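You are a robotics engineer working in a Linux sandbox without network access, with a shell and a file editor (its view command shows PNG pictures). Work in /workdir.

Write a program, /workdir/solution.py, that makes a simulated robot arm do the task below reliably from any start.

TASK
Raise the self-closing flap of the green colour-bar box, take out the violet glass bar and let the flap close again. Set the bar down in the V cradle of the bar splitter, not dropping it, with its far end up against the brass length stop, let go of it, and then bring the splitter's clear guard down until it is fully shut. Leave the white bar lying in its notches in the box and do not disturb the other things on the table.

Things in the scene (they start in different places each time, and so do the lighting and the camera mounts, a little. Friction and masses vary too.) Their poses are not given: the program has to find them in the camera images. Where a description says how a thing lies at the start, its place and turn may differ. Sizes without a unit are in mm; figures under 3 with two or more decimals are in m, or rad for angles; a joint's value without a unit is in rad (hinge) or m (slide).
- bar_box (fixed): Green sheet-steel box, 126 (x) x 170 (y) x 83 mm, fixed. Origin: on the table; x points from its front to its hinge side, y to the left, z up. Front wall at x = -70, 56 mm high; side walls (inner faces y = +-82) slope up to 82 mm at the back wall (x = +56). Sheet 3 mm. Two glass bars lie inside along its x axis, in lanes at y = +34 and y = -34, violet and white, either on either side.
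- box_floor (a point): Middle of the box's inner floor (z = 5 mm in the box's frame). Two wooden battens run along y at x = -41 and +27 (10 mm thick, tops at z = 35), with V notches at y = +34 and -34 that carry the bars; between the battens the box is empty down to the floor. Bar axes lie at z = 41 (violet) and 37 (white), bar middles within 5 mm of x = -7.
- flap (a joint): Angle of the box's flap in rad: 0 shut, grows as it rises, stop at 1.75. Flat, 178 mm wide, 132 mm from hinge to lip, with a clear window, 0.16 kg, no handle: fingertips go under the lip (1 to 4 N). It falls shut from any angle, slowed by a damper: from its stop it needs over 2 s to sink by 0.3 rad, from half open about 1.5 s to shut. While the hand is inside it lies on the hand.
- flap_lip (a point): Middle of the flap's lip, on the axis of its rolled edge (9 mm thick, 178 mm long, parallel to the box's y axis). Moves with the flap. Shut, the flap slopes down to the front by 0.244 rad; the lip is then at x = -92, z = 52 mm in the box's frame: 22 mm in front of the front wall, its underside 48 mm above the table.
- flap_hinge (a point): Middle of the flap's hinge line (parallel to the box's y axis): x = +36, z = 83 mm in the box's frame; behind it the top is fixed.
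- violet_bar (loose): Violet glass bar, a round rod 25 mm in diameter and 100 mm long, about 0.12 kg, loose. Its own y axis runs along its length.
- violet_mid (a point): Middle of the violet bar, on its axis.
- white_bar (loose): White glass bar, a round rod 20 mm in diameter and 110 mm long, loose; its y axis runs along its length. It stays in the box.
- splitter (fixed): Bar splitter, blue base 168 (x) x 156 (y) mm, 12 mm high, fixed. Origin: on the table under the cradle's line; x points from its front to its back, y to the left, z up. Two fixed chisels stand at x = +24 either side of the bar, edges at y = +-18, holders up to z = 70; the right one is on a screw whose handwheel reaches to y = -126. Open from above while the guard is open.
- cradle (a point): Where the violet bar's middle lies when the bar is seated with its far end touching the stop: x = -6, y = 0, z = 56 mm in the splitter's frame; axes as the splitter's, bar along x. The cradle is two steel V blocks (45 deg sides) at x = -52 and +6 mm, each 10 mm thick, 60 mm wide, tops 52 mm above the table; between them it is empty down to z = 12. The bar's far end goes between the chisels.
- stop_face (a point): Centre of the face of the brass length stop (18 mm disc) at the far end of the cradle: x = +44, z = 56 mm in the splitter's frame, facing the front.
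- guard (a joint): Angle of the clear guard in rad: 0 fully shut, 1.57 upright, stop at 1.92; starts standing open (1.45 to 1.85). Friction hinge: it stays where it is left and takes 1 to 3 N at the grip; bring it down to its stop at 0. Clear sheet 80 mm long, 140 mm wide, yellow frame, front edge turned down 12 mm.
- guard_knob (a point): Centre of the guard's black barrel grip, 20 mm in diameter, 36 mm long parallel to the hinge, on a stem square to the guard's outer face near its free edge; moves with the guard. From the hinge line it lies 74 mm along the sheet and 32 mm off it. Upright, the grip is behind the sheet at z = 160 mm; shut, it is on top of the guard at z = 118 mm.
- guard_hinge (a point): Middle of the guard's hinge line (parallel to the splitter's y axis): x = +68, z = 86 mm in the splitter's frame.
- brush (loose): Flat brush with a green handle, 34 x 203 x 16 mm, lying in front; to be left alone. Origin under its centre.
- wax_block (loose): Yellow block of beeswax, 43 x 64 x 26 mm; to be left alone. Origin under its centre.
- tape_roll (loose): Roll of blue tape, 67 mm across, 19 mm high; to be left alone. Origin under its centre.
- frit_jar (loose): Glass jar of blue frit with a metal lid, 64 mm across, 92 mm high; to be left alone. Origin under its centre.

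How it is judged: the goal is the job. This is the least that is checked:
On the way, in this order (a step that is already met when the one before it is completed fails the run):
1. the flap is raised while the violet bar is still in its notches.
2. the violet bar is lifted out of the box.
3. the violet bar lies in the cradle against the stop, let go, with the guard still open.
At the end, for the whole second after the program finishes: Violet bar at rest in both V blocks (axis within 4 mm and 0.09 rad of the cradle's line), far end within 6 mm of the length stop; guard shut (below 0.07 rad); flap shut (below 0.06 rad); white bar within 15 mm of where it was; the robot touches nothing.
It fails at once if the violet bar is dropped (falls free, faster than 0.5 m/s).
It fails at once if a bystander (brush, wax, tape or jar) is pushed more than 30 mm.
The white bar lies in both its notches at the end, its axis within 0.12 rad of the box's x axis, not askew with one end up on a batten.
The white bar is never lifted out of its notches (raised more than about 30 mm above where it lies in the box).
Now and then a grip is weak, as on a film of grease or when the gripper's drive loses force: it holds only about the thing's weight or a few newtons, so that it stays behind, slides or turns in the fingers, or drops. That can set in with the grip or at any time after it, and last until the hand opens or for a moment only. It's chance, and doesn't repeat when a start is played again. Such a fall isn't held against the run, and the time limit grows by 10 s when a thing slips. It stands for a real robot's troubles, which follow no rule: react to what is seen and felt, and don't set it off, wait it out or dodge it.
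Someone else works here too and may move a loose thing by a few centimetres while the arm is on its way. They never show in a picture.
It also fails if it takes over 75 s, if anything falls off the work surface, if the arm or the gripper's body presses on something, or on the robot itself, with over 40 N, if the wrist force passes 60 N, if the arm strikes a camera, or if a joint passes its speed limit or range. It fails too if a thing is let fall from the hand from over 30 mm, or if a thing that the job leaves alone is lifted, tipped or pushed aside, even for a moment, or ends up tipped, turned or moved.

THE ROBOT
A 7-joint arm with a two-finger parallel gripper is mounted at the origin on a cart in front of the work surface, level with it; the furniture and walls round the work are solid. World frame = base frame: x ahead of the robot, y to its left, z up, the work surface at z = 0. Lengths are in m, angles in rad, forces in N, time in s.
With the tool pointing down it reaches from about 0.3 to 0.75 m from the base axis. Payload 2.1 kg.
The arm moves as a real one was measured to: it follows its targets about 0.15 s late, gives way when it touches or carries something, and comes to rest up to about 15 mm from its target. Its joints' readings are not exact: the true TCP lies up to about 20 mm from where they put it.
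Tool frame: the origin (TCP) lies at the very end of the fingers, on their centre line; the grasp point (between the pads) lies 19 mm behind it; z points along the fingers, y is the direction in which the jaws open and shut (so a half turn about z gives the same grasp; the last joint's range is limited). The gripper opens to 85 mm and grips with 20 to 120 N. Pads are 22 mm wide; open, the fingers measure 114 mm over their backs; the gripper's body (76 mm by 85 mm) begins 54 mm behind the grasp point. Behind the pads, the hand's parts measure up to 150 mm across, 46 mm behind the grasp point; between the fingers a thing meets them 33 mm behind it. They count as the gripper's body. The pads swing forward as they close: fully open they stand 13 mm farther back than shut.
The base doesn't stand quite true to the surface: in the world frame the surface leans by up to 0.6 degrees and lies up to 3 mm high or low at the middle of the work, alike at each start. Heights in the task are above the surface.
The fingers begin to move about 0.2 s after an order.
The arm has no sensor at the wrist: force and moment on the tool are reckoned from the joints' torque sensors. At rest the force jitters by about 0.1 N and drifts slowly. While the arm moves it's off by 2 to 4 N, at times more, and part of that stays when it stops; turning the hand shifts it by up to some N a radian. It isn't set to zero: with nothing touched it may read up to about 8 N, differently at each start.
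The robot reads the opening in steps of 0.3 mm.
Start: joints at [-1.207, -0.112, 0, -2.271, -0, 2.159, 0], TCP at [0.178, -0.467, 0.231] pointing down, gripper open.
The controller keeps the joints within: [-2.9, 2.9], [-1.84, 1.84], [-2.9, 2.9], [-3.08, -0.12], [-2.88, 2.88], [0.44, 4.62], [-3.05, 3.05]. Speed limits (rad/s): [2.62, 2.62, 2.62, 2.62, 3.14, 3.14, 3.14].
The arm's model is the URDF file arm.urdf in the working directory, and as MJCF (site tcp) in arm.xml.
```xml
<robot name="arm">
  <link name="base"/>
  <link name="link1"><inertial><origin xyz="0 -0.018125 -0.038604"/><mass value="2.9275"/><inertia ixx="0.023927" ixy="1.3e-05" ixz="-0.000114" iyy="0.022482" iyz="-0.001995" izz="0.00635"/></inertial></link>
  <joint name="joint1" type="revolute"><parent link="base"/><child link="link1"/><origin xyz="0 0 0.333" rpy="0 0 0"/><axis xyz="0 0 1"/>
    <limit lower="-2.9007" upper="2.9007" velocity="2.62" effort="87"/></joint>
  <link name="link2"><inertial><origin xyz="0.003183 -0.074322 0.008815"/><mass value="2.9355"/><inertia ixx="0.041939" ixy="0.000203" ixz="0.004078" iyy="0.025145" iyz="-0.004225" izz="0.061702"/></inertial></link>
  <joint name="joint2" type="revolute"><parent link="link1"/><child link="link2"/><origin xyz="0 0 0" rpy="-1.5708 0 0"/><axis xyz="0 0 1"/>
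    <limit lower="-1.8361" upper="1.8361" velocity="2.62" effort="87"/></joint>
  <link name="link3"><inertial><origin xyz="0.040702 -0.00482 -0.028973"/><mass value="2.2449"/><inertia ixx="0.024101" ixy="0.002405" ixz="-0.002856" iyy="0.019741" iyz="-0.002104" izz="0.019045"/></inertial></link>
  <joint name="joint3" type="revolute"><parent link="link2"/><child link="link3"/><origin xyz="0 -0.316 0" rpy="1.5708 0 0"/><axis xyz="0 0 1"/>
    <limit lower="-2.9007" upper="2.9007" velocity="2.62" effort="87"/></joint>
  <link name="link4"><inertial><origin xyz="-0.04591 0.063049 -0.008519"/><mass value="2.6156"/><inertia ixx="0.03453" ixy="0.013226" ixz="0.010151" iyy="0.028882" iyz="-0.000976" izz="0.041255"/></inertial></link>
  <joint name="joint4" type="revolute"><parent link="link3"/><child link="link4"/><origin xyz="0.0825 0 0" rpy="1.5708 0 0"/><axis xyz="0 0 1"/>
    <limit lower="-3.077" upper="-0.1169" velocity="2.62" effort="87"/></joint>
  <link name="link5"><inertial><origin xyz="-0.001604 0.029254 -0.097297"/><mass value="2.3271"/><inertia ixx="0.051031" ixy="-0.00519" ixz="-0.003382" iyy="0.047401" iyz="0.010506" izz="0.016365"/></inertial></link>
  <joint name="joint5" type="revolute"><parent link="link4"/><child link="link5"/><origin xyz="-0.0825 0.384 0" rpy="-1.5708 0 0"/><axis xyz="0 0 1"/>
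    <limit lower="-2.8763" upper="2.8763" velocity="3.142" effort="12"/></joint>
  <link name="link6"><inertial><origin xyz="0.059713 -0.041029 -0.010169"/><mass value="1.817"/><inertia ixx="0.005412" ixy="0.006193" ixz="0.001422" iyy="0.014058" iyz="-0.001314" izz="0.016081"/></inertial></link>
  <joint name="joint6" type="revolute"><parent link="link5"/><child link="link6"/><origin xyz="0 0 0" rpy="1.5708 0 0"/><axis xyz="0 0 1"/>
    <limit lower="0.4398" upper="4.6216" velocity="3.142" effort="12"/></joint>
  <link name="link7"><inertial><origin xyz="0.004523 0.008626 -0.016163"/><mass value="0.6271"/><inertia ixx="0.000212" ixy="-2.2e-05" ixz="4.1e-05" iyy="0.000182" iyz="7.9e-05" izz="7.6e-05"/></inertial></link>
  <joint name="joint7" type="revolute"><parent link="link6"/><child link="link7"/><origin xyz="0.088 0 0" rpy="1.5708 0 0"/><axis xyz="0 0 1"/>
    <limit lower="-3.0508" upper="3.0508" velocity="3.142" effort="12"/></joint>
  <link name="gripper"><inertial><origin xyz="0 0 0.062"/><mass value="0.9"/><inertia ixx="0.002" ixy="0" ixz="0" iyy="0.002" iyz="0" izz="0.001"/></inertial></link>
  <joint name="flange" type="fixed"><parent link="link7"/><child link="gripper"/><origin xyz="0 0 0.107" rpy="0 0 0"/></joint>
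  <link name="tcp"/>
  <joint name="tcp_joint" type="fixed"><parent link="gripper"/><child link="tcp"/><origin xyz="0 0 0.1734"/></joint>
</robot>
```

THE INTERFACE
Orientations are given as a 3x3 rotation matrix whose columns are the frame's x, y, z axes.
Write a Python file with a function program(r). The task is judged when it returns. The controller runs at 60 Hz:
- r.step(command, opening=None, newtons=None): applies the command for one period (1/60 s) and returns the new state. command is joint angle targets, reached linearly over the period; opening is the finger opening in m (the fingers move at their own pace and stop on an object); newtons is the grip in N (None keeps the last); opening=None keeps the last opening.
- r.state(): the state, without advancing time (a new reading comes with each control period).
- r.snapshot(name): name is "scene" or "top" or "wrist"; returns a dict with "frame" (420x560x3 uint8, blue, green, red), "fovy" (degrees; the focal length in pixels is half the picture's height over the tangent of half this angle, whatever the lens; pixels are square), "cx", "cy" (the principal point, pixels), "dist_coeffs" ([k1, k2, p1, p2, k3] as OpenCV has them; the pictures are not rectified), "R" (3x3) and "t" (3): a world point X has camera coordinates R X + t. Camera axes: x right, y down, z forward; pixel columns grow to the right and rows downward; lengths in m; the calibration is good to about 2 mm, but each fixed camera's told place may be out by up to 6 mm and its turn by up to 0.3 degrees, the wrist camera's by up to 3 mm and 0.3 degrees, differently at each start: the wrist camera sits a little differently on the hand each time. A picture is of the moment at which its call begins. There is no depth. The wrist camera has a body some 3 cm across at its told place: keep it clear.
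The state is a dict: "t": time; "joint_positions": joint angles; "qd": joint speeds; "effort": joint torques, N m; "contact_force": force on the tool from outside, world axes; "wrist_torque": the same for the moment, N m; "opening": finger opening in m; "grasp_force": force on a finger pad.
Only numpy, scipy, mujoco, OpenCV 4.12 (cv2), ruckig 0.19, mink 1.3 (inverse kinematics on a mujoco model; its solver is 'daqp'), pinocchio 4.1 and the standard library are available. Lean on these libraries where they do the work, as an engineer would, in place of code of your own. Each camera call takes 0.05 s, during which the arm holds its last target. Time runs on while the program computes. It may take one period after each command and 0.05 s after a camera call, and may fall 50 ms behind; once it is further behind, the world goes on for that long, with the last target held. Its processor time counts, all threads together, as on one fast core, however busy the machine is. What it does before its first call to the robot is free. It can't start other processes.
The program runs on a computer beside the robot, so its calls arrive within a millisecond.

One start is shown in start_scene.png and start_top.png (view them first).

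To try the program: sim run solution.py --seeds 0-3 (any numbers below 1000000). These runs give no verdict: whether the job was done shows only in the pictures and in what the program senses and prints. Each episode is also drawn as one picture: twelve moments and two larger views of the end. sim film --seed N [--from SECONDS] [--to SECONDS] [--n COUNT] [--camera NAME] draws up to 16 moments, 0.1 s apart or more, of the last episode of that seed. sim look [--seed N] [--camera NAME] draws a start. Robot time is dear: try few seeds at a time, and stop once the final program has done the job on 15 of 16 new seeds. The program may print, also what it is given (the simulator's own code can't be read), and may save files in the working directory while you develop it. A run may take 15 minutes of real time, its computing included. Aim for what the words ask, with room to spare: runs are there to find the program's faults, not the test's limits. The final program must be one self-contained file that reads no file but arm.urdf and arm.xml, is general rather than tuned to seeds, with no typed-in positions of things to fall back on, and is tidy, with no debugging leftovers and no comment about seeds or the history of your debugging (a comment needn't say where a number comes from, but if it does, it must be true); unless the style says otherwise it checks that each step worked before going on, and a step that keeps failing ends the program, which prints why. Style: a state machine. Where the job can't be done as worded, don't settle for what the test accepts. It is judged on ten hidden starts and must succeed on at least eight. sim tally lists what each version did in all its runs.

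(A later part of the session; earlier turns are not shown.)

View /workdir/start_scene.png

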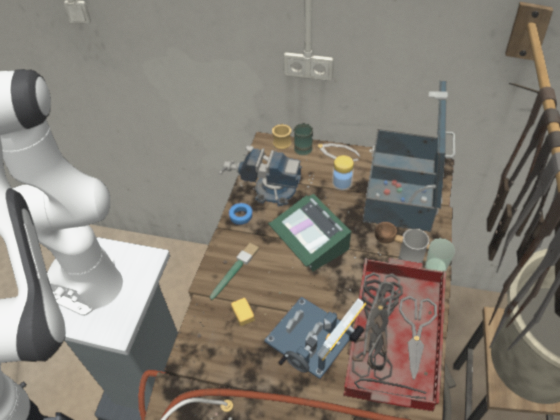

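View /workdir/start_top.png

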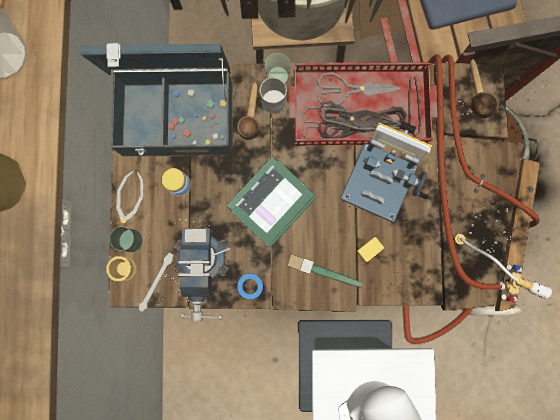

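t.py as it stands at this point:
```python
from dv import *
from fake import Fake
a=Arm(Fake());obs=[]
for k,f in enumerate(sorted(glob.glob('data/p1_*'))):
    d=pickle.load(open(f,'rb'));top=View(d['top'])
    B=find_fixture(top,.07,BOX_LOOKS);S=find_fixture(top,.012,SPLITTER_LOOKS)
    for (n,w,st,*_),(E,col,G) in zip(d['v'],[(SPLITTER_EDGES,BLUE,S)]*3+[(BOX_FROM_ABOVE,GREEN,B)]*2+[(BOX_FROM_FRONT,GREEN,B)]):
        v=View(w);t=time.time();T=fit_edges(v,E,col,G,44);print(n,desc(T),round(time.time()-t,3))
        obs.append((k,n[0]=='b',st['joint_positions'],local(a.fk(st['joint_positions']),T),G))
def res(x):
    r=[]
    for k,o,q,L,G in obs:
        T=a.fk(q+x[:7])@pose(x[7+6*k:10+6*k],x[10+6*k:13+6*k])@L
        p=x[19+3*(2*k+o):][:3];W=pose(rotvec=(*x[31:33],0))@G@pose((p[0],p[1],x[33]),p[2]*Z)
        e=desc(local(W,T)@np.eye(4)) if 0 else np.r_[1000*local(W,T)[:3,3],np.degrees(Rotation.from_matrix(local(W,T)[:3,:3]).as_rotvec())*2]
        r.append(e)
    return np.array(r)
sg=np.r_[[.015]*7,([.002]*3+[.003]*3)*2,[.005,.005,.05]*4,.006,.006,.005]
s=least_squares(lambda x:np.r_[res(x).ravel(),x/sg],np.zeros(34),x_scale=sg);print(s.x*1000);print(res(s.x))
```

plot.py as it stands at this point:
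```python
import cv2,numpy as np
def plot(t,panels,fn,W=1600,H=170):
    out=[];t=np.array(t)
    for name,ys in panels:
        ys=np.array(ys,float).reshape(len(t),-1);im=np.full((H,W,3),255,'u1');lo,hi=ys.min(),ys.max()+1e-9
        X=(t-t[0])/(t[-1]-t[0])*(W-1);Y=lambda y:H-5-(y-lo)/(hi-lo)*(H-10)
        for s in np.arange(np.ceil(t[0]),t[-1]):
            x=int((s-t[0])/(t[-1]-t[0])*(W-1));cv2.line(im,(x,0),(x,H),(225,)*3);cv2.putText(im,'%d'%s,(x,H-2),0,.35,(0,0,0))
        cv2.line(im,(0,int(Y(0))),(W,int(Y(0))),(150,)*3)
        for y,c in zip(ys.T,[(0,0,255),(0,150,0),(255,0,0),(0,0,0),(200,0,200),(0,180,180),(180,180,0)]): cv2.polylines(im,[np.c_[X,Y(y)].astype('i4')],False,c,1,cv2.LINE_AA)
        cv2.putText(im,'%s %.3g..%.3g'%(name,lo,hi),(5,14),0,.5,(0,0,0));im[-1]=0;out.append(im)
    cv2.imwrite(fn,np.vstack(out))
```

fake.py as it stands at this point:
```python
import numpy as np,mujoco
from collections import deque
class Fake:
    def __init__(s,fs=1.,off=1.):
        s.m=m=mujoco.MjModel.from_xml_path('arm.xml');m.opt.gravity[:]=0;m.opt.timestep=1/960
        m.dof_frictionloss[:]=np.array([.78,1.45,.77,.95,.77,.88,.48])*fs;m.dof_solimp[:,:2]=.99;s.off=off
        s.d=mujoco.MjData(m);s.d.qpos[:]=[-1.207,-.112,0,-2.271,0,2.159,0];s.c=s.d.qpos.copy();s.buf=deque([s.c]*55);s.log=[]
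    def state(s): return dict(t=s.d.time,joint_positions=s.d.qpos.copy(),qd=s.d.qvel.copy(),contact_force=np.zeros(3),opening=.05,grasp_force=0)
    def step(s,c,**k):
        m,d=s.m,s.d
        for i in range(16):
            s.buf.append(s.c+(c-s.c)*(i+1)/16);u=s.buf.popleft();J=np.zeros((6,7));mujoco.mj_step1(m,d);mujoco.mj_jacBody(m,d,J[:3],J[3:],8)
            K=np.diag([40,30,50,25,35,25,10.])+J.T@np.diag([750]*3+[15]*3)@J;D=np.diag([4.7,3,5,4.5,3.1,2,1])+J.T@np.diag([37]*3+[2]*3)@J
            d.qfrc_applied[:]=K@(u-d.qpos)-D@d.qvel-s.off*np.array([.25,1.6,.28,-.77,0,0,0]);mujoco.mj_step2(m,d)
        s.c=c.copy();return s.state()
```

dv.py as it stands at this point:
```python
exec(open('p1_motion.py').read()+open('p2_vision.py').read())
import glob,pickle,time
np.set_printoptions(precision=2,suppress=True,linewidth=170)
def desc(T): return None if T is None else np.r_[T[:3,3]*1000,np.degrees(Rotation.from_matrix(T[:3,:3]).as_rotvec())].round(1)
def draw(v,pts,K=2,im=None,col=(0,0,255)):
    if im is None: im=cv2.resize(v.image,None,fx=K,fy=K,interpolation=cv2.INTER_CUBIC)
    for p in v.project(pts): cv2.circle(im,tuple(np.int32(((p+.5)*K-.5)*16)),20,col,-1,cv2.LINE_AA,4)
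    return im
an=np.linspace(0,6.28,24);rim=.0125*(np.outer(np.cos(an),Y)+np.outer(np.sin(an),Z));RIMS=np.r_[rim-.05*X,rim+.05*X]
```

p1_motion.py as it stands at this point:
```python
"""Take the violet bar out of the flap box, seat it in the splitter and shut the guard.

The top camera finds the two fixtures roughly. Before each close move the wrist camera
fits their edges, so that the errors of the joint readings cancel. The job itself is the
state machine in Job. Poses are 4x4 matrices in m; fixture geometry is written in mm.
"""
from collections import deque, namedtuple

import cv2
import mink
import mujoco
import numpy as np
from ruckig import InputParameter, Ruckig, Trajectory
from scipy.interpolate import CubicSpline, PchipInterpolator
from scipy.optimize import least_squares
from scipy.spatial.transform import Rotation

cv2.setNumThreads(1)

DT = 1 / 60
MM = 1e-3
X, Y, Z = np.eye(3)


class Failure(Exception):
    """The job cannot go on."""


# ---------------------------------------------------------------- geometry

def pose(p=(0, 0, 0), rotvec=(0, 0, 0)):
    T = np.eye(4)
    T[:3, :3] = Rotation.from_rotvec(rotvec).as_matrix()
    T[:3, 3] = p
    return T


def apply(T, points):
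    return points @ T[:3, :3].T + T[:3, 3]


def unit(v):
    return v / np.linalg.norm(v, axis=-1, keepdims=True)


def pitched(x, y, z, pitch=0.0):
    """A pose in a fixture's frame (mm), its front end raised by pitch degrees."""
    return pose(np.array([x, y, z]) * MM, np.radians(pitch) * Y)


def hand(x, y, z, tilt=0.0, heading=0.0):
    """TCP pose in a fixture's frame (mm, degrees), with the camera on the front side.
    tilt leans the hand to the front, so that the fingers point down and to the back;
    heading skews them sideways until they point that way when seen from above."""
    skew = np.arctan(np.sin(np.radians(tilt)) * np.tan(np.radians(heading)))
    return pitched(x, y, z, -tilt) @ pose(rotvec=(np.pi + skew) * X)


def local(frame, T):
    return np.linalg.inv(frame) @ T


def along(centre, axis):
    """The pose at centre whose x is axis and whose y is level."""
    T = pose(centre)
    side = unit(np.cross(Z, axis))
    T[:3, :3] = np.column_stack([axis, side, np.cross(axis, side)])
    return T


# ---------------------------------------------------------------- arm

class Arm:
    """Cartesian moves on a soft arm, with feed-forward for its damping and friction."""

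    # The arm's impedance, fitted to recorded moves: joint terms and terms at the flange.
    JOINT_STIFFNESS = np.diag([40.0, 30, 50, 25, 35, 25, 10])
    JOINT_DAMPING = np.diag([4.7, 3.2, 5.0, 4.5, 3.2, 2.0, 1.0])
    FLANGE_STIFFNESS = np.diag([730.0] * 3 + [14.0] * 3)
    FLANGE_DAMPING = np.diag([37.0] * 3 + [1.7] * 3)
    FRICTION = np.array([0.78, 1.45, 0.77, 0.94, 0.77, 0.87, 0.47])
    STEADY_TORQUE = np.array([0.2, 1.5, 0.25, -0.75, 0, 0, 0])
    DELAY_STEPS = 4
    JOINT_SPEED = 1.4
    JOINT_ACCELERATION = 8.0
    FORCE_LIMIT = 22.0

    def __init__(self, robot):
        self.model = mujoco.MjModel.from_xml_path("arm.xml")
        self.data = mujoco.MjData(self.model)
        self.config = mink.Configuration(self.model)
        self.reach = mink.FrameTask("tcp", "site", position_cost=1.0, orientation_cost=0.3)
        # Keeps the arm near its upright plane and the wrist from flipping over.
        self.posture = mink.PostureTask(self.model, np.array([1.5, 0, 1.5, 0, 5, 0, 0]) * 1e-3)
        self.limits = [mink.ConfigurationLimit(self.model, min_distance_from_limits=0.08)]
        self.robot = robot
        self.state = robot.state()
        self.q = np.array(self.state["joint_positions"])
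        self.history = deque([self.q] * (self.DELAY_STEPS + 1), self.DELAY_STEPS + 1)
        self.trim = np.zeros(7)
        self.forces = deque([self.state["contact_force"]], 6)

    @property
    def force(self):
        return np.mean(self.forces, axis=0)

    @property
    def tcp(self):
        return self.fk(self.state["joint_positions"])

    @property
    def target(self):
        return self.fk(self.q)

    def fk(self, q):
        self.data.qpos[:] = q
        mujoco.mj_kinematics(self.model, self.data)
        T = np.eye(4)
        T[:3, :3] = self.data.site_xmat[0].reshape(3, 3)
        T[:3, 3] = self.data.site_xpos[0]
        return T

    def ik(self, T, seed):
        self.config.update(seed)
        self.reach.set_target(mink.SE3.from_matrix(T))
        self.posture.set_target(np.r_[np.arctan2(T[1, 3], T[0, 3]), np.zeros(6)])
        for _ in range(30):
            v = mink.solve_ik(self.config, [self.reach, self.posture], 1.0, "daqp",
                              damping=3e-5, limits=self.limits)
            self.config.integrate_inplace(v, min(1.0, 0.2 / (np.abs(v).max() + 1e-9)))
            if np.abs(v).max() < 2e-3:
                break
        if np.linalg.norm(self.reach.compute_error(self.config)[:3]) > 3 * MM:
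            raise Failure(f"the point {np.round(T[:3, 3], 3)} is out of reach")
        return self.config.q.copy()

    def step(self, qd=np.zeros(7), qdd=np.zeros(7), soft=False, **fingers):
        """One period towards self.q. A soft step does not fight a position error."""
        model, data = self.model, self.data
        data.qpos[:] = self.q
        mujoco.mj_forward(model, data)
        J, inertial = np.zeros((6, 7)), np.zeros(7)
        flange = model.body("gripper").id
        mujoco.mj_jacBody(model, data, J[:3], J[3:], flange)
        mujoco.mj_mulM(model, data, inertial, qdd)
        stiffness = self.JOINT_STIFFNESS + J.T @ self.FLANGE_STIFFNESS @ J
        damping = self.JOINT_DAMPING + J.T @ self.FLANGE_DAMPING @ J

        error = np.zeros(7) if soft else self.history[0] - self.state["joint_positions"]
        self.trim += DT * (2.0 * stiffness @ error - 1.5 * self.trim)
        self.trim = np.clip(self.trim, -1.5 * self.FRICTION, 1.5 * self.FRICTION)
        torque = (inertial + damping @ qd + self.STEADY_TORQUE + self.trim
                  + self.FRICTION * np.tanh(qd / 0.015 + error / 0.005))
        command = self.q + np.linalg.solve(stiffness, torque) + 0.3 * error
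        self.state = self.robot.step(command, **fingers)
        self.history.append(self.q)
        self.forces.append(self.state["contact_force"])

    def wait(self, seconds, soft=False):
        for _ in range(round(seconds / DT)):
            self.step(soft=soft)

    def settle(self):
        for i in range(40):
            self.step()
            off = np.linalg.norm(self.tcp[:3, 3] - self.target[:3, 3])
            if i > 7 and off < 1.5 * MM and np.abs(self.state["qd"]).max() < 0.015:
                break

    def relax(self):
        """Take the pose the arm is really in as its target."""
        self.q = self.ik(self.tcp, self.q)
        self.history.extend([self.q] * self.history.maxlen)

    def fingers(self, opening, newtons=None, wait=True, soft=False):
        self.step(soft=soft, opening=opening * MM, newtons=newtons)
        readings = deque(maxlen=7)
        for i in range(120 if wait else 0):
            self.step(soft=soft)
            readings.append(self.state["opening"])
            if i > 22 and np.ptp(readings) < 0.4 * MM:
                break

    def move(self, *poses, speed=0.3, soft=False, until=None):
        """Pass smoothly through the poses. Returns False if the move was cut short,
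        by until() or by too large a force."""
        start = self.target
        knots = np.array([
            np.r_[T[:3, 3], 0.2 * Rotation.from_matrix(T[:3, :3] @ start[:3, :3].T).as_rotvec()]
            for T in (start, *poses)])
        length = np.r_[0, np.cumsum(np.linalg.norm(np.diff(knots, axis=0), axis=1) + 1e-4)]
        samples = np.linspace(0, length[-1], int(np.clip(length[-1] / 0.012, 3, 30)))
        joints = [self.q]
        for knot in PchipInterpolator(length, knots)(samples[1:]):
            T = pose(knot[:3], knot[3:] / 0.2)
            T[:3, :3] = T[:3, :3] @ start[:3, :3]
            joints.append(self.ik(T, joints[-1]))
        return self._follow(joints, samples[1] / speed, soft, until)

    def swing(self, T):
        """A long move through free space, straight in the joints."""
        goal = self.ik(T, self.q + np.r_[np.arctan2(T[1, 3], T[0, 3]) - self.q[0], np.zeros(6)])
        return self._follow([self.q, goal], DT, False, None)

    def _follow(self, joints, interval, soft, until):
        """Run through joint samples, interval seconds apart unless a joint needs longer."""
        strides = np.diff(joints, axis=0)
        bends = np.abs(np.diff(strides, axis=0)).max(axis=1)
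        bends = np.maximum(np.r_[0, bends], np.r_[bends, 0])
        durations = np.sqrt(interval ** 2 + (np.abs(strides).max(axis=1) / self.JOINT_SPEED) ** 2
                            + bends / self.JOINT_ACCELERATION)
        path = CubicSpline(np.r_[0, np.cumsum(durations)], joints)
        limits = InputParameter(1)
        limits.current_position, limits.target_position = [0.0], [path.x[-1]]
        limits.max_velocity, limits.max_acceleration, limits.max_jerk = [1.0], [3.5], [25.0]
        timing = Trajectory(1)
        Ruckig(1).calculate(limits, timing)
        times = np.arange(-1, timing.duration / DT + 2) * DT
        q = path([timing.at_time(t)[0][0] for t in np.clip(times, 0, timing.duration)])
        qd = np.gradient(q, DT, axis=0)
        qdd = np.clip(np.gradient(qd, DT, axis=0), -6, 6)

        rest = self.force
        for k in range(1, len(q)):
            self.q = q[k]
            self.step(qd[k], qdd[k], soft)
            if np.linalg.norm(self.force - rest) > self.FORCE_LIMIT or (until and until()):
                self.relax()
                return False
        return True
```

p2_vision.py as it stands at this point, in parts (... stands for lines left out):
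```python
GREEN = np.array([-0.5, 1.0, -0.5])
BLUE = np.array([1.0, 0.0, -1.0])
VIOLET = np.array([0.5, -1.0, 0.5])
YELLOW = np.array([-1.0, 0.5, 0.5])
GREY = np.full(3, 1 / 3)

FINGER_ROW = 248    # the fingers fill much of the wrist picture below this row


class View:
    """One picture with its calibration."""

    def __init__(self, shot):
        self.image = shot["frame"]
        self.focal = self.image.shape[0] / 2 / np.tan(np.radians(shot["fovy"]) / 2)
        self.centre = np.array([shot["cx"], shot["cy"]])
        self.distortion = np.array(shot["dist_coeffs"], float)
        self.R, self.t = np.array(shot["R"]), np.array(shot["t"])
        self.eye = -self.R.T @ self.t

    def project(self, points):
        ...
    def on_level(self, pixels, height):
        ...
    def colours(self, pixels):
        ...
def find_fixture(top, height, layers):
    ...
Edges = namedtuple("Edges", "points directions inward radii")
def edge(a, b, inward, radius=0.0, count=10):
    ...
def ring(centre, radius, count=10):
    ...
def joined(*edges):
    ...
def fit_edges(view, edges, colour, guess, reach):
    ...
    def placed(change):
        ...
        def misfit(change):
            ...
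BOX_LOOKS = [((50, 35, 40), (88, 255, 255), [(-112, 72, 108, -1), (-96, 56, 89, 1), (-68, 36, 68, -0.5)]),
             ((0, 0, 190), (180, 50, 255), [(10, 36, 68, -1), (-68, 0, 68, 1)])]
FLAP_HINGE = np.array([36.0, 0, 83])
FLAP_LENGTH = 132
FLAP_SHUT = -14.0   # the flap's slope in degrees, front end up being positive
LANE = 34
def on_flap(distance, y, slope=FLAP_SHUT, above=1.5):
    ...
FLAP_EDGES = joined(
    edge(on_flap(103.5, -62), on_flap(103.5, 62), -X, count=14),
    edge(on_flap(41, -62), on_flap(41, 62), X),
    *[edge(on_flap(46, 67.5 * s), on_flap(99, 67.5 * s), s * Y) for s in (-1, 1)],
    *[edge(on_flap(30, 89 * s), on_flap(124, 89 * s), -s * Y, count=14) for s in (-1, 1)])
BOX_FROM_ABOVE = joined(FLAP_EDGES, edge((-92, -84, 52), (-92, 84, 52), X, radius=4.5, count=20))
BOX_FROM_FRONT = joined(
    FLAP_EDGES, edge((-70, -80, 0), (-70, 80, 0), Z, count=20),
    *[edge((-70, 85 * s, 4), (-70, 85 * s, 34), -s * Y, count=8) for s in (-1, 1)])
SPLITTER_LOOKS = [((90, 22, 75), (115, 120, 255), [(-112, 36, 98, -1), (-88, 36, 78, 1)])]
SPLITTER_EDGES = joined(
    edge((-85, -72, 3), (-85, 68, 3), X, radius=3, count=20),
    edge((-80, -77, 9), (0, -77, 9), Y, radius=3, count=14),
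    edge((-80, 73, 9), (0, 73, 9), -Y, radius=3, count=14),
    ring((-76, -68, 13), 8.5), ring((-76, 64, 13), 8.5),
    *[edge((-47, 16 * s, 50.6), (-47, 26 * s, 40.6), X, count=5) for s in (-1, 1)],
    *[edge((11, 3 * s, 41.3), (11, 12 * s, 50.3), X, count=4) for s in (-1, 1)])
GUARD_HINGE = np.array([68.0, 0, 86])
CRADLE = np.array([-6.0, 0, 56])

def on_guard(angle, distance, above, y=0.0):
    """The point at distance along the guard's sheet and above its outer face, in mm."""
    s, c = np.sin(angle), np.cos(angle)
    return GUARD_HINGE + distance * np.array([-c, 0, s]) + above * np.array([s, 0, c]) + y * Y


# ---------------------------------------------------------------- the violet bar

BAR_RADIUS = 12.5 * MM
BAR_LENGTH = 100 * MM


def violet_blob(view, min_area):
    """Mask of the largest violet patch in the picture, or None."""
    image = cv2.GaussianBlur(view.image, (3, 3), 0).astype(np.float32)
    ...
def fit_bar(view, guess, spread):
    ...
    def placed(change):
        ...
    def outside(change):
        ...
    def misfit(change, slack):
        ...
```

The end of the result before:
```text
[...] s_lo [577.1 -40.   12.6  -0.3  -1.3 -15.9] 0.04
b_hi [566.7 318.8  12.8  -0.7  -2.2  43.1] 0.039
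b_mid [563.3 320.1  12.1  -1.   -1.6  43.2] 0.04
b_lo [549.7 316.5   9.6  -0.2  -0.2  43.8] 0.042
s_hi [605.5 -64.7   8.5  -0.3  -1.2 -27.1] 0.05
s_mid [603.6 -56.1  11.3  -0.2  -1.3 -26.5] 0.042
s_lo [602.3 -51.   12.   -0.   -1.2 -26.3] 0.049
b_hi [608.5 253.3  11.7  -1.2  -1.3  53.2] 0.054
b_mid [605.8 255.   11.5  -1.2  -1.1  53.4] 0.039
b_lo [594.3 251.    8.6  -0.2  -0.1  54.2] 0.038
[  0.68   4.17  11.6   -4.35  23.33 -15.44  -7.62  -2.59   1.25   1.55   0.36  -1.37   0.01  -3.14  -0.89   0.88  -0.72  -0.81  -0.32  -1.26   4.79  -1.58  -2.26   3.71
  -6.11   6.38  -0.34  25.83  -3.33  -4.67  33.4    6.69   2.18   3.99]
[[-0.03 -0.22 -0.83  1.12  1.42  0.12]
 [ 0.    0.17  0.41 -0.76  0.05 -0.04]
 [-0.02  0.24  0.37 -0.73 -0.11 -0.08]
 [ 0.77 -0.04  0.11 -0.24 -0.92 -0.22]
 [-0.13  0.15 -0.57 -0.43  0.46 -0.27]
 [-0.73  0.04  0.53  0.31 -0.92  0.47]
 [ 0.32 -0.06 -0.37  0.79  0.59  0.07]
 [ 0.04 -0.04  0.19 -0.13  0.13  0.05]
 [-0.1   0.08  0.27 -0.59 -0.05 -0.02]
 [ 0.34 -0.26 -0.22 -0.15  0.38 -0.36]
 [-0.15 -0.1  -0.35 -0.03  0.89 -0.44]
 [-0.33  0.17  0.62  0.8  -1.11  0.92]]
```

```bash
cd /workdir; cat > t.py <<'E'
from dv import *
I=[pickle.load(open(f,'rb'))['wrist']['frame'] for f in sorted(glob.glob('data/start_*'))]
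out=[]
for im in I:
    out.append(cv2.resize(np.uint8(255*(im[250:420,90:490]/255)**.6),None,fx=2.4,fy=2.4,interpolation=cv2.INTER_CUBIC))
cv2.imwrite('pics/a.png',np.vstack([np.hstack(out[i:i+2]) for i in range(0,8,2)]))
E
python3 t.py
```

View /workdir/pics/a.png

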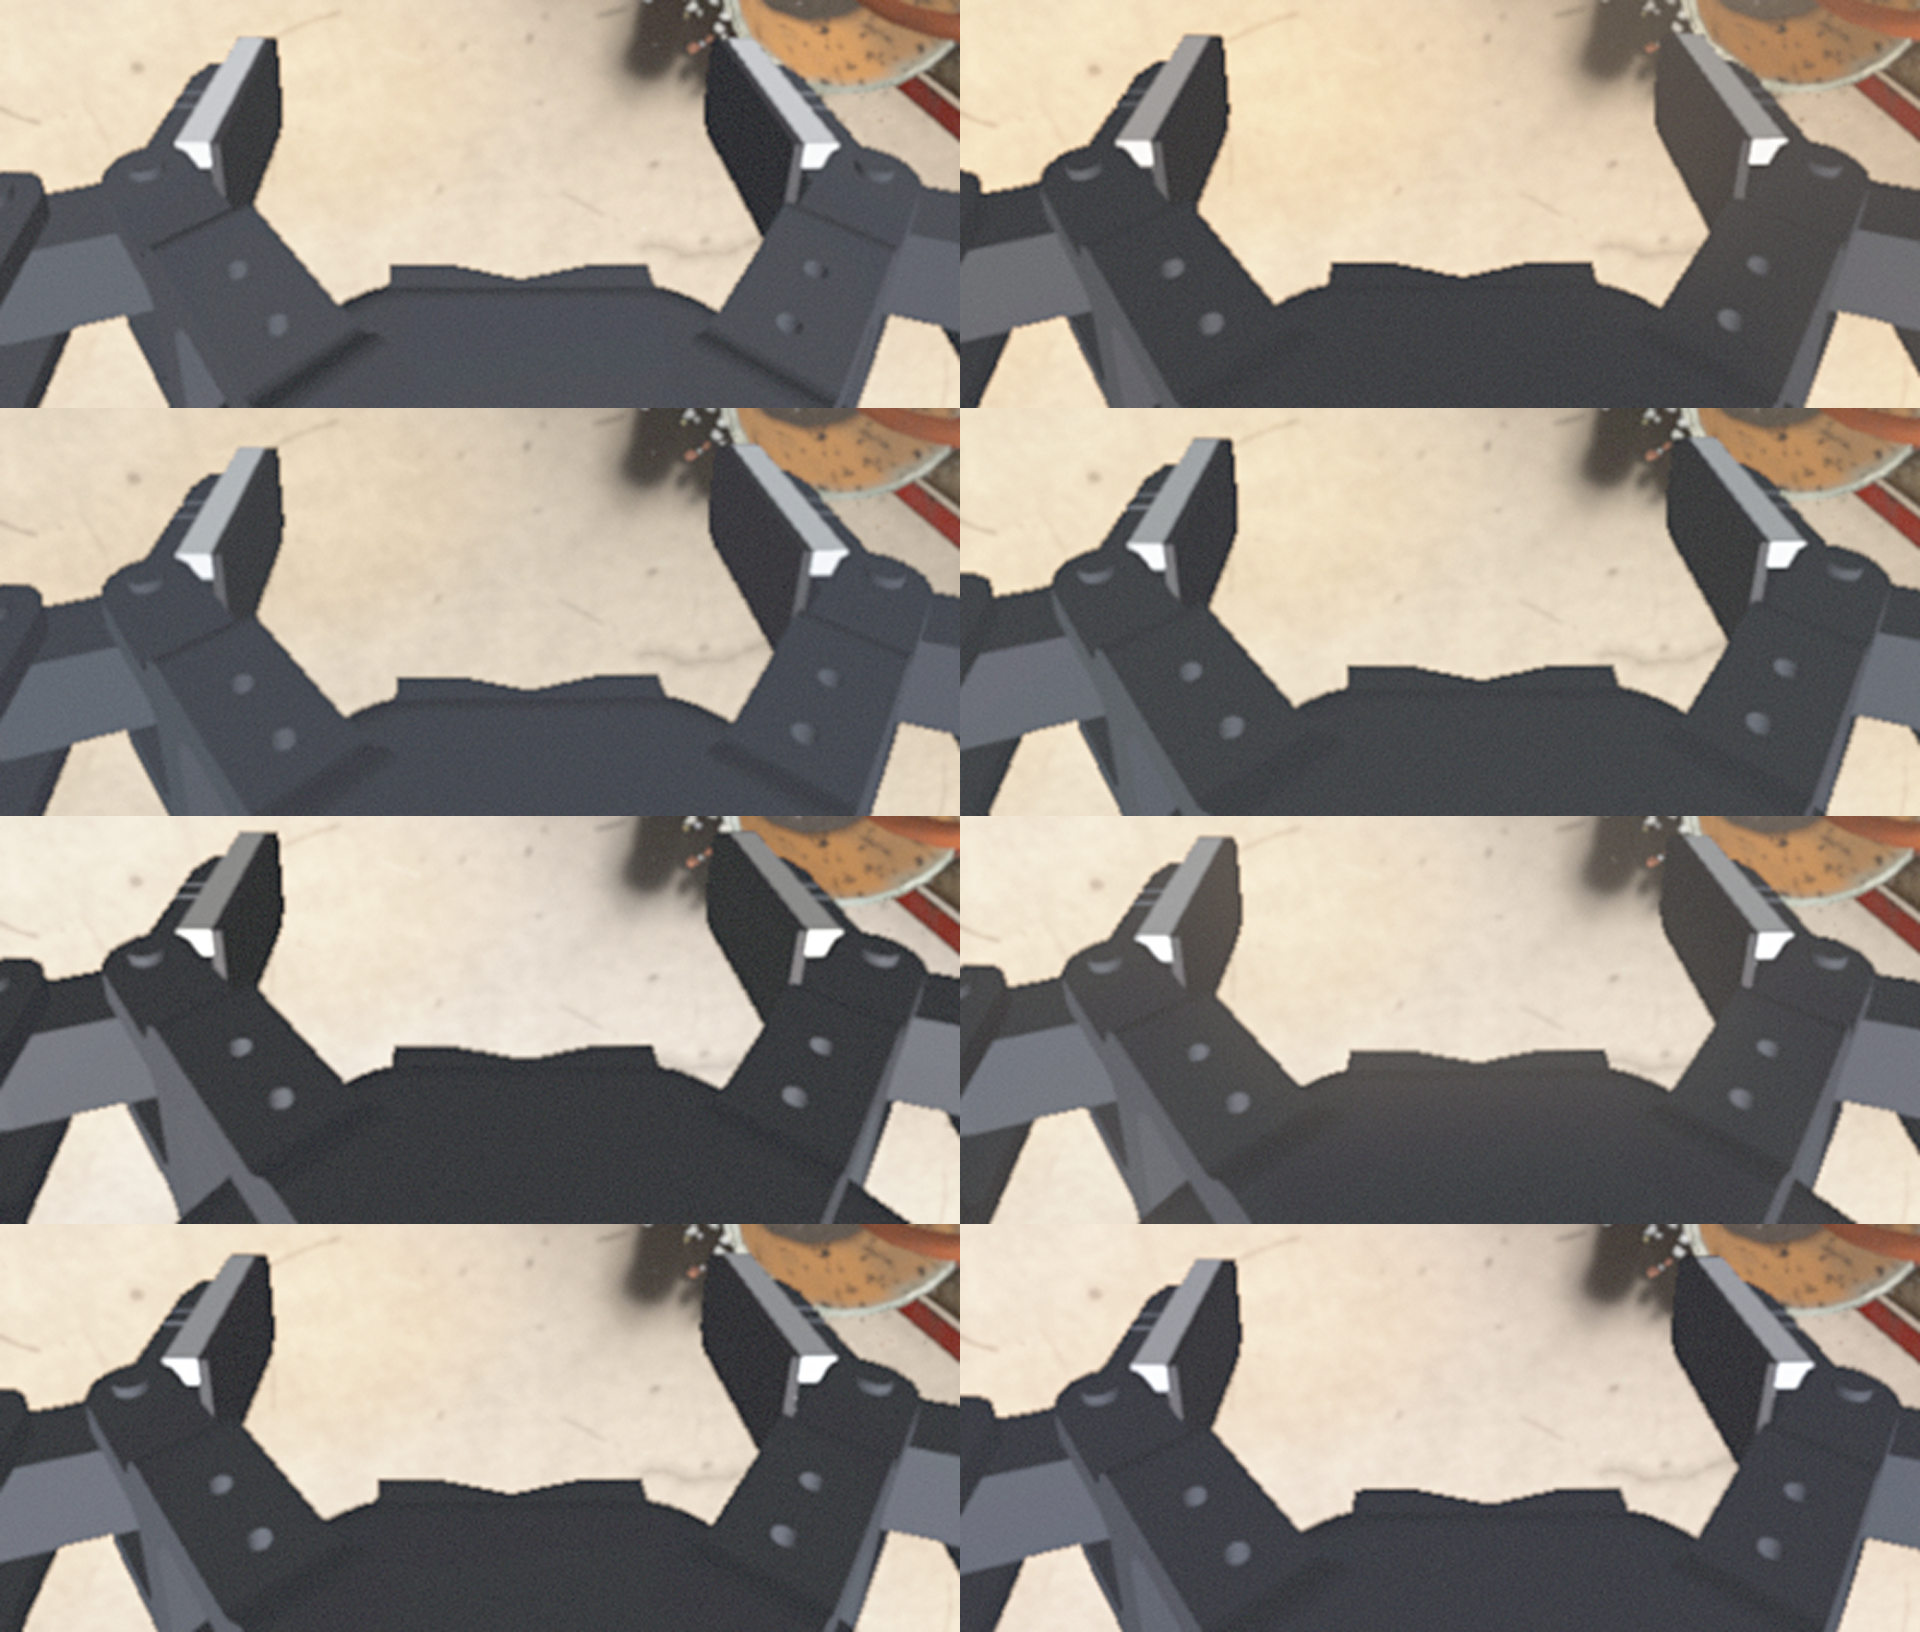

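```bash
cd /workdir; python3 - <<'E'
s=open('p1_motion.py').read()
s=s.replace("""    DELAY_STEPS = 4
""","""    DELAY_STEPS = 4
    # True joint angles less their readings, fitted to wrist pictures of the fixtures.
    JOINT_OFFSETS = np.array([0.7, 4.2, 11.6, -4.4, 23.3, -15.4, -7.6]) * 1e-3
""")
s=s.replace('self.q = np.array(self.state["joint_positions"])','self.q = self.joints')
s=s.replace('''    @property
    def tcp(self):
        return self.fk(self.state["joint_positions"])
''','''    @property
    def joints(self):
        return self.state["joint_positions"] + self.JOINT_OFFSETS

    @property
    def opening(self):
        return self.state["opening"] / MM

    @property
    def tcp(self):
        return self.fk(self.joints)
''')
s=s.replace('self.history[0] - self.state["joint_positions"]','self.history[0] - self.joints')
s=s.replace("self.robot.step(command, **fingers)","self.robot.step(command - self.JOINT_OFFSETS, **fingers)")
s=s.replace('''    def wait(self''','''    def look(self):
        """A wrist picture, its pose corrected for the joint offsets."""
        self.state = self.robot.state()
        correction = self.fk(self.state["joint_positions"]) @ np.linalg.inv(self.tcp)
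        return View(self.robot.snapshot("wrist"), correction)

    def wait(self''')
open('p1_motion.py','w').write(s)
s=open('p2_vision.py').read()
s=s.replace("def __init__(self, shot):","def __init__(self, shot, correction=np.eye(4)):")
s=s.replace('''        self.R, self.t = np.array(shot["R"]), np.array(shot["t"])
''','''        self.R = shot["R"] @ correction[:3, :3]
        self.t = shot["R"] @ correction[:3, 3] + shot["t"]
''')
s=s.replace('''

# ---------------------------------------------------------------- the violet bar''','''

def guard_angle(view, splitter):
    """The angle that best explains the guard's yellow free edge and its black grip."""
    angles = np.arange(-0.1, 1.95, 0.01)
    rim = np.array([on_guard(a, 79, 2) for a in angles])[:, None] + np.outer(np.linspace(-55, 55, 12), Y)
    grip = np.array([[on_guard(a, 74 + d, 32 + h, y) for y in (-14, 14)
                      for d, h in ((7, 0), (-7, 0), (0, 7), (0, -7))] for a in angles])
    yellow = view.colours(view.project(apply(splitter, rim * MM))) @ YELLOW
    grey = view.colours(view.project(apply(splitter, grip * MM))) @ GREY
    return angles[np.argmax(np.percentile(yellow, 30, axis=1) - grey.mean(axis=1))]


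# ---------------------------------------------------------------- the violet bar''')
open('p2_vision.py','w').write(s)
E
cat > p3_job.py <<'E'


# ---------------------------------------------------------------- the job

WIDE_OPEN = 85
BAR_OPENING = 44        # leaves room between the box's side wall and the white bar
BAR_GRIP = 50
GRIP_TILT = 22          # keeps the hand clear of the raised flap
GRIP_DEPTH = 12         # how far the fingertips reach beyond the axis of what they hold
SET_DOWN_X = -19        # the bar's middle and the fingers midway between the V blocks
MAX_VISITS = 4


def grip_at(x=0.0, tilt=GRIP_TILT):
    """The TCP in the bar's frame when it holds the bar x mm from its middle."""
    return hand(x, 0, 0, tilt) @ pose(GRIP_DEPTH * MM * Z)


def backed_off(T, distance):
    return T @ pose(-distance * MM * Z)


def position(frame, T):
    return local(frame, T)[:3, 3] / MM


class Job:
    """The state machine: each state is a method that returns the next one."""

    def __init__(self, robot):
        self.robot = robot
        self.arm = Arm(robot)
        self.box = self.splitter = self.bar = None
        self.bar_in_hand = None
        self.guard = None
        self.trouble = None

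    def run(self):
        visits = Counter()
        state = self.survey
        while state:
            visits[state] += 1
            if visits[state] > MAX_VISITS:
                raise Failure(f"{state.__name__} keeps failing: {self.trouble}")
            print(f"{self.arm.state['t']:5.1f} s  {state.__name__}")
            state = state()

    def retry(self, state, trouble):
        self.trouble = trouble
        print(f"         {trouble}")
        return state

    def go(self, *poses, **options):
        if not self.arm.move(*poses, **options):
            raise Failure("the hand ran into something")

    def holding_bar(self):
        return 21 < self.arm.opening < 30

    def travel(self, T, height):
        """Go to T, passing no lower than height (mm) on the way, and come to rest."""
        here = self.arm.target
        over = [pose(Z * (height * MM - end[2, 3])) @ end for end in (here, T)
                if end[2, 3] < (height - 10) * MM]
        if np.linalg.norm(here[:2, 3] - T[:2, 3]) < 60 * MM:
            over = []
        self.go(*over, T, speed=0.4)
        self.arm.settle()

    def sight_splitter(self, view, reach=16):
        found = fit_edges(view, SPLITTER_EDGES, BLUE, self.splitter, reach)
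        if found is not None:
            self.splitter = found
        return found is not None

    def overview(self):
        return self.splitter @ hand(55, 0, 235, 10)

    def survey(self):
        top = View(self.robot.snapshot("top"))
        self.box = find_fixture(top, 70 * MM, BOX_LOOKS)
        self.splitter = find_fixture(top, 12 * MM, SPLITTER_LOOKS)
        if self.box is None or self.splitter is None:
            return self.retry(self.survey, "the top camera does not show both fixtures")
        self.go(pose(100 * MM * Z) @ self.arm.target)
        self.arm.swing(self.overview())
        return self.inspect_splitter

    def inspect_splitter(self):
        self.arm.settle()
        view = self.arm.look()
        if not self.sight_splitter(view, reach=40):
            return self.retry(self.inspect_splitter, "the splitter's edges are not found")
        self.guard = guard_angle(view, self.splitter)
        note('guard', self.guard)
        if self.guard < 1.3:
            return self.retry(self.inspect_splitter, "the guard does not stand open")
        return self.inspect_box

    def inspect_box(self):
        self.arm.fingers(WIDE_OPEN, wait=False)
        self.travel(self.box @ hand(0, 0, 140, 6), 200)
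        view = self.arm.look()
        box = fit_edges(view, BOX_FROM_ABOVE, GREEN, self.box, 44)
        if box is None:
            return self.retry(self.inspect_box, "the box's edges are not found")
        self.box = box
        blob = violet_blob(view, 300)
        middle = view.on_level(np.argwhere(blob)[:, ::-1].mean(axis=0), box[2, 3] + 41 * MM)[0]
        lane = np.copysign(LANE, position(box, pose(middle))[1])
        self.bar = fit_bar(view, box @ pitched(-7, lane, 41), (10, 5, 2, 2, 3))
        note('bar', local(box, self.bar))
        return self.raise_flap

    def raise_flap(self):
        # Leaning this far, the hand has to lie in the arm's own upright plane.
        lip = apply(self.box, on_flap(FLAP_LENGTH, 0) * MM)
        outward = self.box[:3, :3].T @ lip
        heading = np.degrees(np.arctan2(outward[1], outward[0]))

        def under_lip(slope, gap=0.0):
            tilt = np.interp(slope, (10, 82), (46, GRIP_TILT))
            T = hand(*on_flap(FLAP_LENGTH, 0, slope, above=0), tilt,
                     np.interp(slope, (50, 82), (heading, 0)))
            inward = pitched(0, 0, 0, -tilt)[:3, :3] @ [-15.5 - gap, 0, -19]
            return pose(inward * MM) @ T

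        hooked = under_lip(FLAP_SHUT, gap=4)
        before = pose(np.array([-30, 0, 28]) * MM) @ hooked
        self.arm.fingers(0, 20, wait=False)
        self.go(self.box @ hand(-70, 0, 120, 20, heading), self.box @ before)
        self.arm.settle()
        near = fit_edges(self.arm.look(), BOX_FROM_FRONT, GREEN, self.box, 30)
        note('near', local(self.box, near))
        self.go(near @ before @ pose((0, 0, 0)), near @ hooked, speed=0.08)
        self.arm.settle()
        self.arm.look()
        self.go(*[(near if slope < 30 else self.box) @ under_lip(slope)
                  for slope in np.linspace(-8, 82, 7)], speed=0.14)
        self.arm.wait(0.1)
        self.arm.look()
        return self.grip_in_box

    def grip_in_box(self):
        self.arm.fingers(BAR_OPENING, wait=False)
        grip = self.bar @ grip_at()
        self.go(backed_off(grip, 75), backed_off(grip, 40), grip, speed=0.22)
        self.arm.settle()
        b = fit_bar(self.arm.look(), self.bar, (5, 5, 3, 2, 3))
        note('bar at grip', None if b is None else local(self.bar, b))
        self.arm.fingers(0, BAR_GRIP, soft=True)
        note('grip', self.arm.opening, self.arm.state['grasp_force'], position(self.bar, self.arm.tcp))
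        self.arm.look()
        self.bar_in_hand = np.linalg.inv(grip_at())
        return self.withdraw

    def withdraw(self):
        # The bar's far end lies under the fixed top, so it leaves front end first.
        lane = position(self.box, self.bar)[1]
        path = [(-6, 49, 3), (-7, 65, 13), (-32, 73, 13), (-75, 98, 13), (-150, 105, 10)]
        self.go(*[self.box @ pitched(x, lane, z, pitch) @ np.linalg.inv(self.bar_in_hand)
                  for x, z, pitch in path], speed=0.14)
        return self.carry

    def carry(self):
        hold = np.linalg.inv(self.bar_in_hand)
        self.go(self.splitter @ pitched(-70, 0, 108, 8) @ hold,
                self.splitter @ pitched(SET_DOWN_X, 0, 100, 0) @ hold)
        self.arm.settle()
        return self.set_down

    def set_down(self):
        view = self.arm.look()
        old = self.splitter
        ok = self.sight_splitter(view)
        note('splitter', ok, local(old, self.splitter))
        bar = fit_bar(view, self.arm.tcp @ self.bar_in_hand, (15, 3, 4, 8, 1))
        note('in hand', local(self.arm.tcp @ self.bar_in_hand, bar))
        self.bar_in_hand = local(self.arm.tcp, bar)
        hold = np.linalg.inv(self.bar_in_hand)
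        self.go(self.splitter @ pitched(SET_DOWN_X, 0, 85) @ hold,
                self.splitter @ pitched(SET_DOWN_X, 0, 63) @ hold, speed=0.07)
        self.go(self.splitter @ pitched(SET_DOWN_X, 0, 51) @ hold, speed=0.025, soft=True)
        self.arm.wait(0.2, soft=True)
        self.bar = self.arm.tcp @ self.bar_in_hand
        note('down', local(self.splitter, self.bar))
        self.arm.relax()
        self.arm.fingers(BAR_OPENING, soft=True)
        return self.slide_to_stop

    def slide_to_stop(self):
        x = position(self.splitter, self.bar)[0]
        start = self.splitter @ pitched(-31, 0, 56) @ grip_at()
        self.go(start, speed=0.06)
        self.arm.settle()
        self.arm.look()
        self.arm.fingers(0, 25, soft=True)
        self.arm.relax()
        start, force = self.arm.target, self.arm.force
        self.go(pose(self.splitter[:3, :3] @ [CRADLE[0] - x + 6, 0, -1] * MM) @ start, speed=0.025, soft=True)
        self.arm.wait(0.2, soft=True)
        note('slid', position(self.splitter, self.arm.tcp) - position(self.splitter, start), CRADLE[0] - x, self.splitter[:3, :3].T @ (self.arm.force - force))
        self.arm.relax()
        self.arm.fingers(BAR_OPENING, soft=True)
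        self.go(backed_off(self.arm.target, 50), self.splitter @ hand(-15, 0, 125, 10), speed=0.2)
        return self.check_bar

    def check_bar(self):
        self.arm.fingers(WIDE_OPEN, wait=False)
        self.arm.settle()
        view = self.arm.look()
        self.sight_splitter(view)
        self.bar = fit_bar(view, self.splitter @ pitched(*CRADLE), (15, 4, 3, 3, 4))
        note('seated', local(self.splitter, self.bar))
        return self.shut_guard

    def shut_guard(self):
        self.go(self.splitter @ hand(0, 0, 215, 10), self.overview())
        self.arm.settle()
        view = self.arm.look()
        self.sight_splitter(view)
        self.guard = guard_angle(view, self.splitter)
        note('guard', self.guard)

        def on_grip(angle):
            tilt = np.interp(angle, (0, 1.9), (18, 8))
            return self.splitter @ pitched(*on_guard(angle, 74, 32)) @ grip_at(tilt=tilt)

        grip = on_grip(self.guard)
        self.arm.fingers(60, wait=False)
        self.go(backed_off(grip, 45), grip, speed=0.15)
        self.arm.settle()
        self.arm.look()
        self.arm.fingers(0, 20, soft=True)
        note('knob', self.arm.opening, self.arm.state['grasp_force'])
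        force = self.arm.force
        self.go(*map(on_grip, np.linspace(self.guard, 0.08, 8)[1:]), speed=0.09)
        self.go(on_grip(-0.1), speed=0.03, soft=True)
        self.arm.wait(0.2, soft=True)
        note('shut', local(on_grip(0), self.arm.tcp), self.arm.force - force, self.arm.opening)
        self.arm.look()
        self.arm.relax()
        self.arm.fingers(WIDE_OPEN, soft=True)
        self.go(backed_off(self.arm.target, 40), self.splitter @ hand(-30, 0, 185, 15))
        self.arm.settle()
        view = self.arm.look()
        self.sight_splitter(view)
        note('guard', guard_angle(view, self.splitter))
        return self.check_box

    def check_box(self):
        self.travel(self.box @ hand(0, 0, 160, 10), 180)
        box = fit_edges(self.arm.look(), BOX_FROM_ABOVE, GREEN, self.box, 20)
        note('box', local(self.box, box))
        return None


def program(r):
    try:
        Job(r).run()
    except Failure as reason:
        print(f"stopped: {reason}")
    else:
        print("done")
E
sed -i 's/from collections import deque/from collections import Counter, deque/' p1_motion.py
cat > harness.py <<'E'


import pickle as _pk, time as _tm, sys as _sys, traceback as _tb
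np.set_printoptions(precision=2,suppress=True,linewidth=170)
def note(*a):
    d=lambda T:np.r_[T[:3,3]*1000,np.degrees(Rotation.from_matrix(T[:3,:3]).as_rotvec())].round(1)
    print('           ',*[d(x) if getattr(x,'shape',0)==(4,4) else (round(float(x),2) if isinstance(x,float) else x) for x in a])
class _Rec:
    def __init__(s,r): s.r=r;s.log=[];s.shots=[];s.job=None
    def state(s): return s.r.state()
    def step(s,c,**k):
        st=s.r.step(c,**k);s.log.append((st,s.job.arm.history[0].copy(),np.array(c)));return st
    def snapshot(s,n):
        st=s.r.state();sh=s.r.snapshot(n);f=_sys._getframe(1);names=[]
        while f: names.append(f.f_code.co_name);f=f.f_back
        s.shots.append(dict(cam=n,shot=sh,state=st,name=names[names.index('run')-1],box=s.job.box,splitter=s.job.splitter,bar=s.job.bar,hand=s.job.bar_in_hand));return sh
def program(r):
    rec=_Rec(r);rec.job=Job(rec)
    try: rec.job.run();print('done',r.state()['t'])
    except Exception: print(_tb.format_exc())
    fn='data/r_%d.pkl'%(_tm.time()*1000%1e8);print(fn)
    _pk.dump(dict(log=rec.log,shots=rec.shots,box=rec.job.box,splitter=rec.job.splitter),open(fn,'wb'))
E
cat > show.py <<'E'
from dv import *
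from plot import plot
from fake import Fake
import sys
d=pickle.load(open(sys.argv[1],'rb'));a=Arm(Fake())
ims=[]
for i,s in enumerate(d['shots']):
    im=s['shot']['frame'].copy();cv2.putText(im,'%d %s %.1f'%(i,s['name'],s['state']['t']),(5,20),0,.6,(0,0,255),2);ims.append(im)
while len(ims)%4: ims.append(0*ims[0])
cv2.imwrite('pics/a.png',np.vstack([np.hstack(ims[i:i+4]) for i in range(0,len(ims),4)]))
L=d['log'];P=np.array([a.fk(l[0]['joint_positions']+a.JOINT_OFFSETS)[:3,3] for l in L]);R=np.array([a.fk(l[1])[:3,3] for l in L])
plot([l[0]['t'] for l in L],[('pos',P-P[-1]),('err',np.clip(1000*(P-R),-10,10)),('F',[l[0]['contact_force']-L[0][0]['contact_force'] for l in L]),('open,grip',[(l[0]['opening']*1000,l[0]['grasp_force']) for l in L]),('qd',[l[0]['qd'] for l in L])],'pics/b.png',W=2000,H=200)
E
cat p1_motion.py p2_vision.py p3_job.py harness.py > dev.py; sim run dev.py --seeds 0
```

```text
seed 0: ran (24.77 s, 0.22 s of it while the program computed)
  peaks (forces smoothed over 0.04 s; joint_speed as a share of its limit): {'wrist_N': 20.32, 'joint_speed': 0.53}
  printed:
      0.0 s  survey
      2.4 s  inspect_splitter
                guard 1.75
      3.1 s  inspect_box
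                bar [ -5.7 -34.2  40.3  -0.   -0.2  -0.3]
      5.8 s  raise_flap
                near [-2.1 -0.2  2.5  0.   0.  -0.5]
     13.4 s  grip_in_box
                bar at grip [ 1.6  0.7 -2.1 -0.  -0.1  0.2]
                grip 23.21 49.02 [  5.6   -1.21 -12.98]
     16.2 s  withdraw
     18.5 s  carry
     21.7 s  set_down
                splitter True [-0.3  0.2  1.7 -0.1 -1.4 -0.1]
                in hand [-0.3  2.1  0.   0.   0.2  0.3]
    Traceback (most recent call last):
      File "/workdir/dev.py", line 782, in program
        try: rec.job.run();print('done',r.state()['t'])
             ~~~~~~~~~~~^^
      File "/workdir/dev.py", line 545, in run
        state = state()
      File "/workdir/dev.py", line 682, in set_down
        self.go(self.splitter @ pitched(SET_DOWN_X, 0, 51) @ hold, speed=0.025, soft=True)
        ~~~~~~~^^^^^^^^^^^^^^^^^^^^^^^^^^^^^^^^^^^^^^^^^^^^^^^^^^^^^^^^^^^^^^^^^^^^^^^^^^^
      File "/workdir/dev.py", line 554, in go
        raise Failure("the hand ran into something")
    program.Failure: the hand ran into something
    
    data/r_23793019.pkl
seed 0 drawn, picture: /workdir/pics/film_11_0.png
1 run
```

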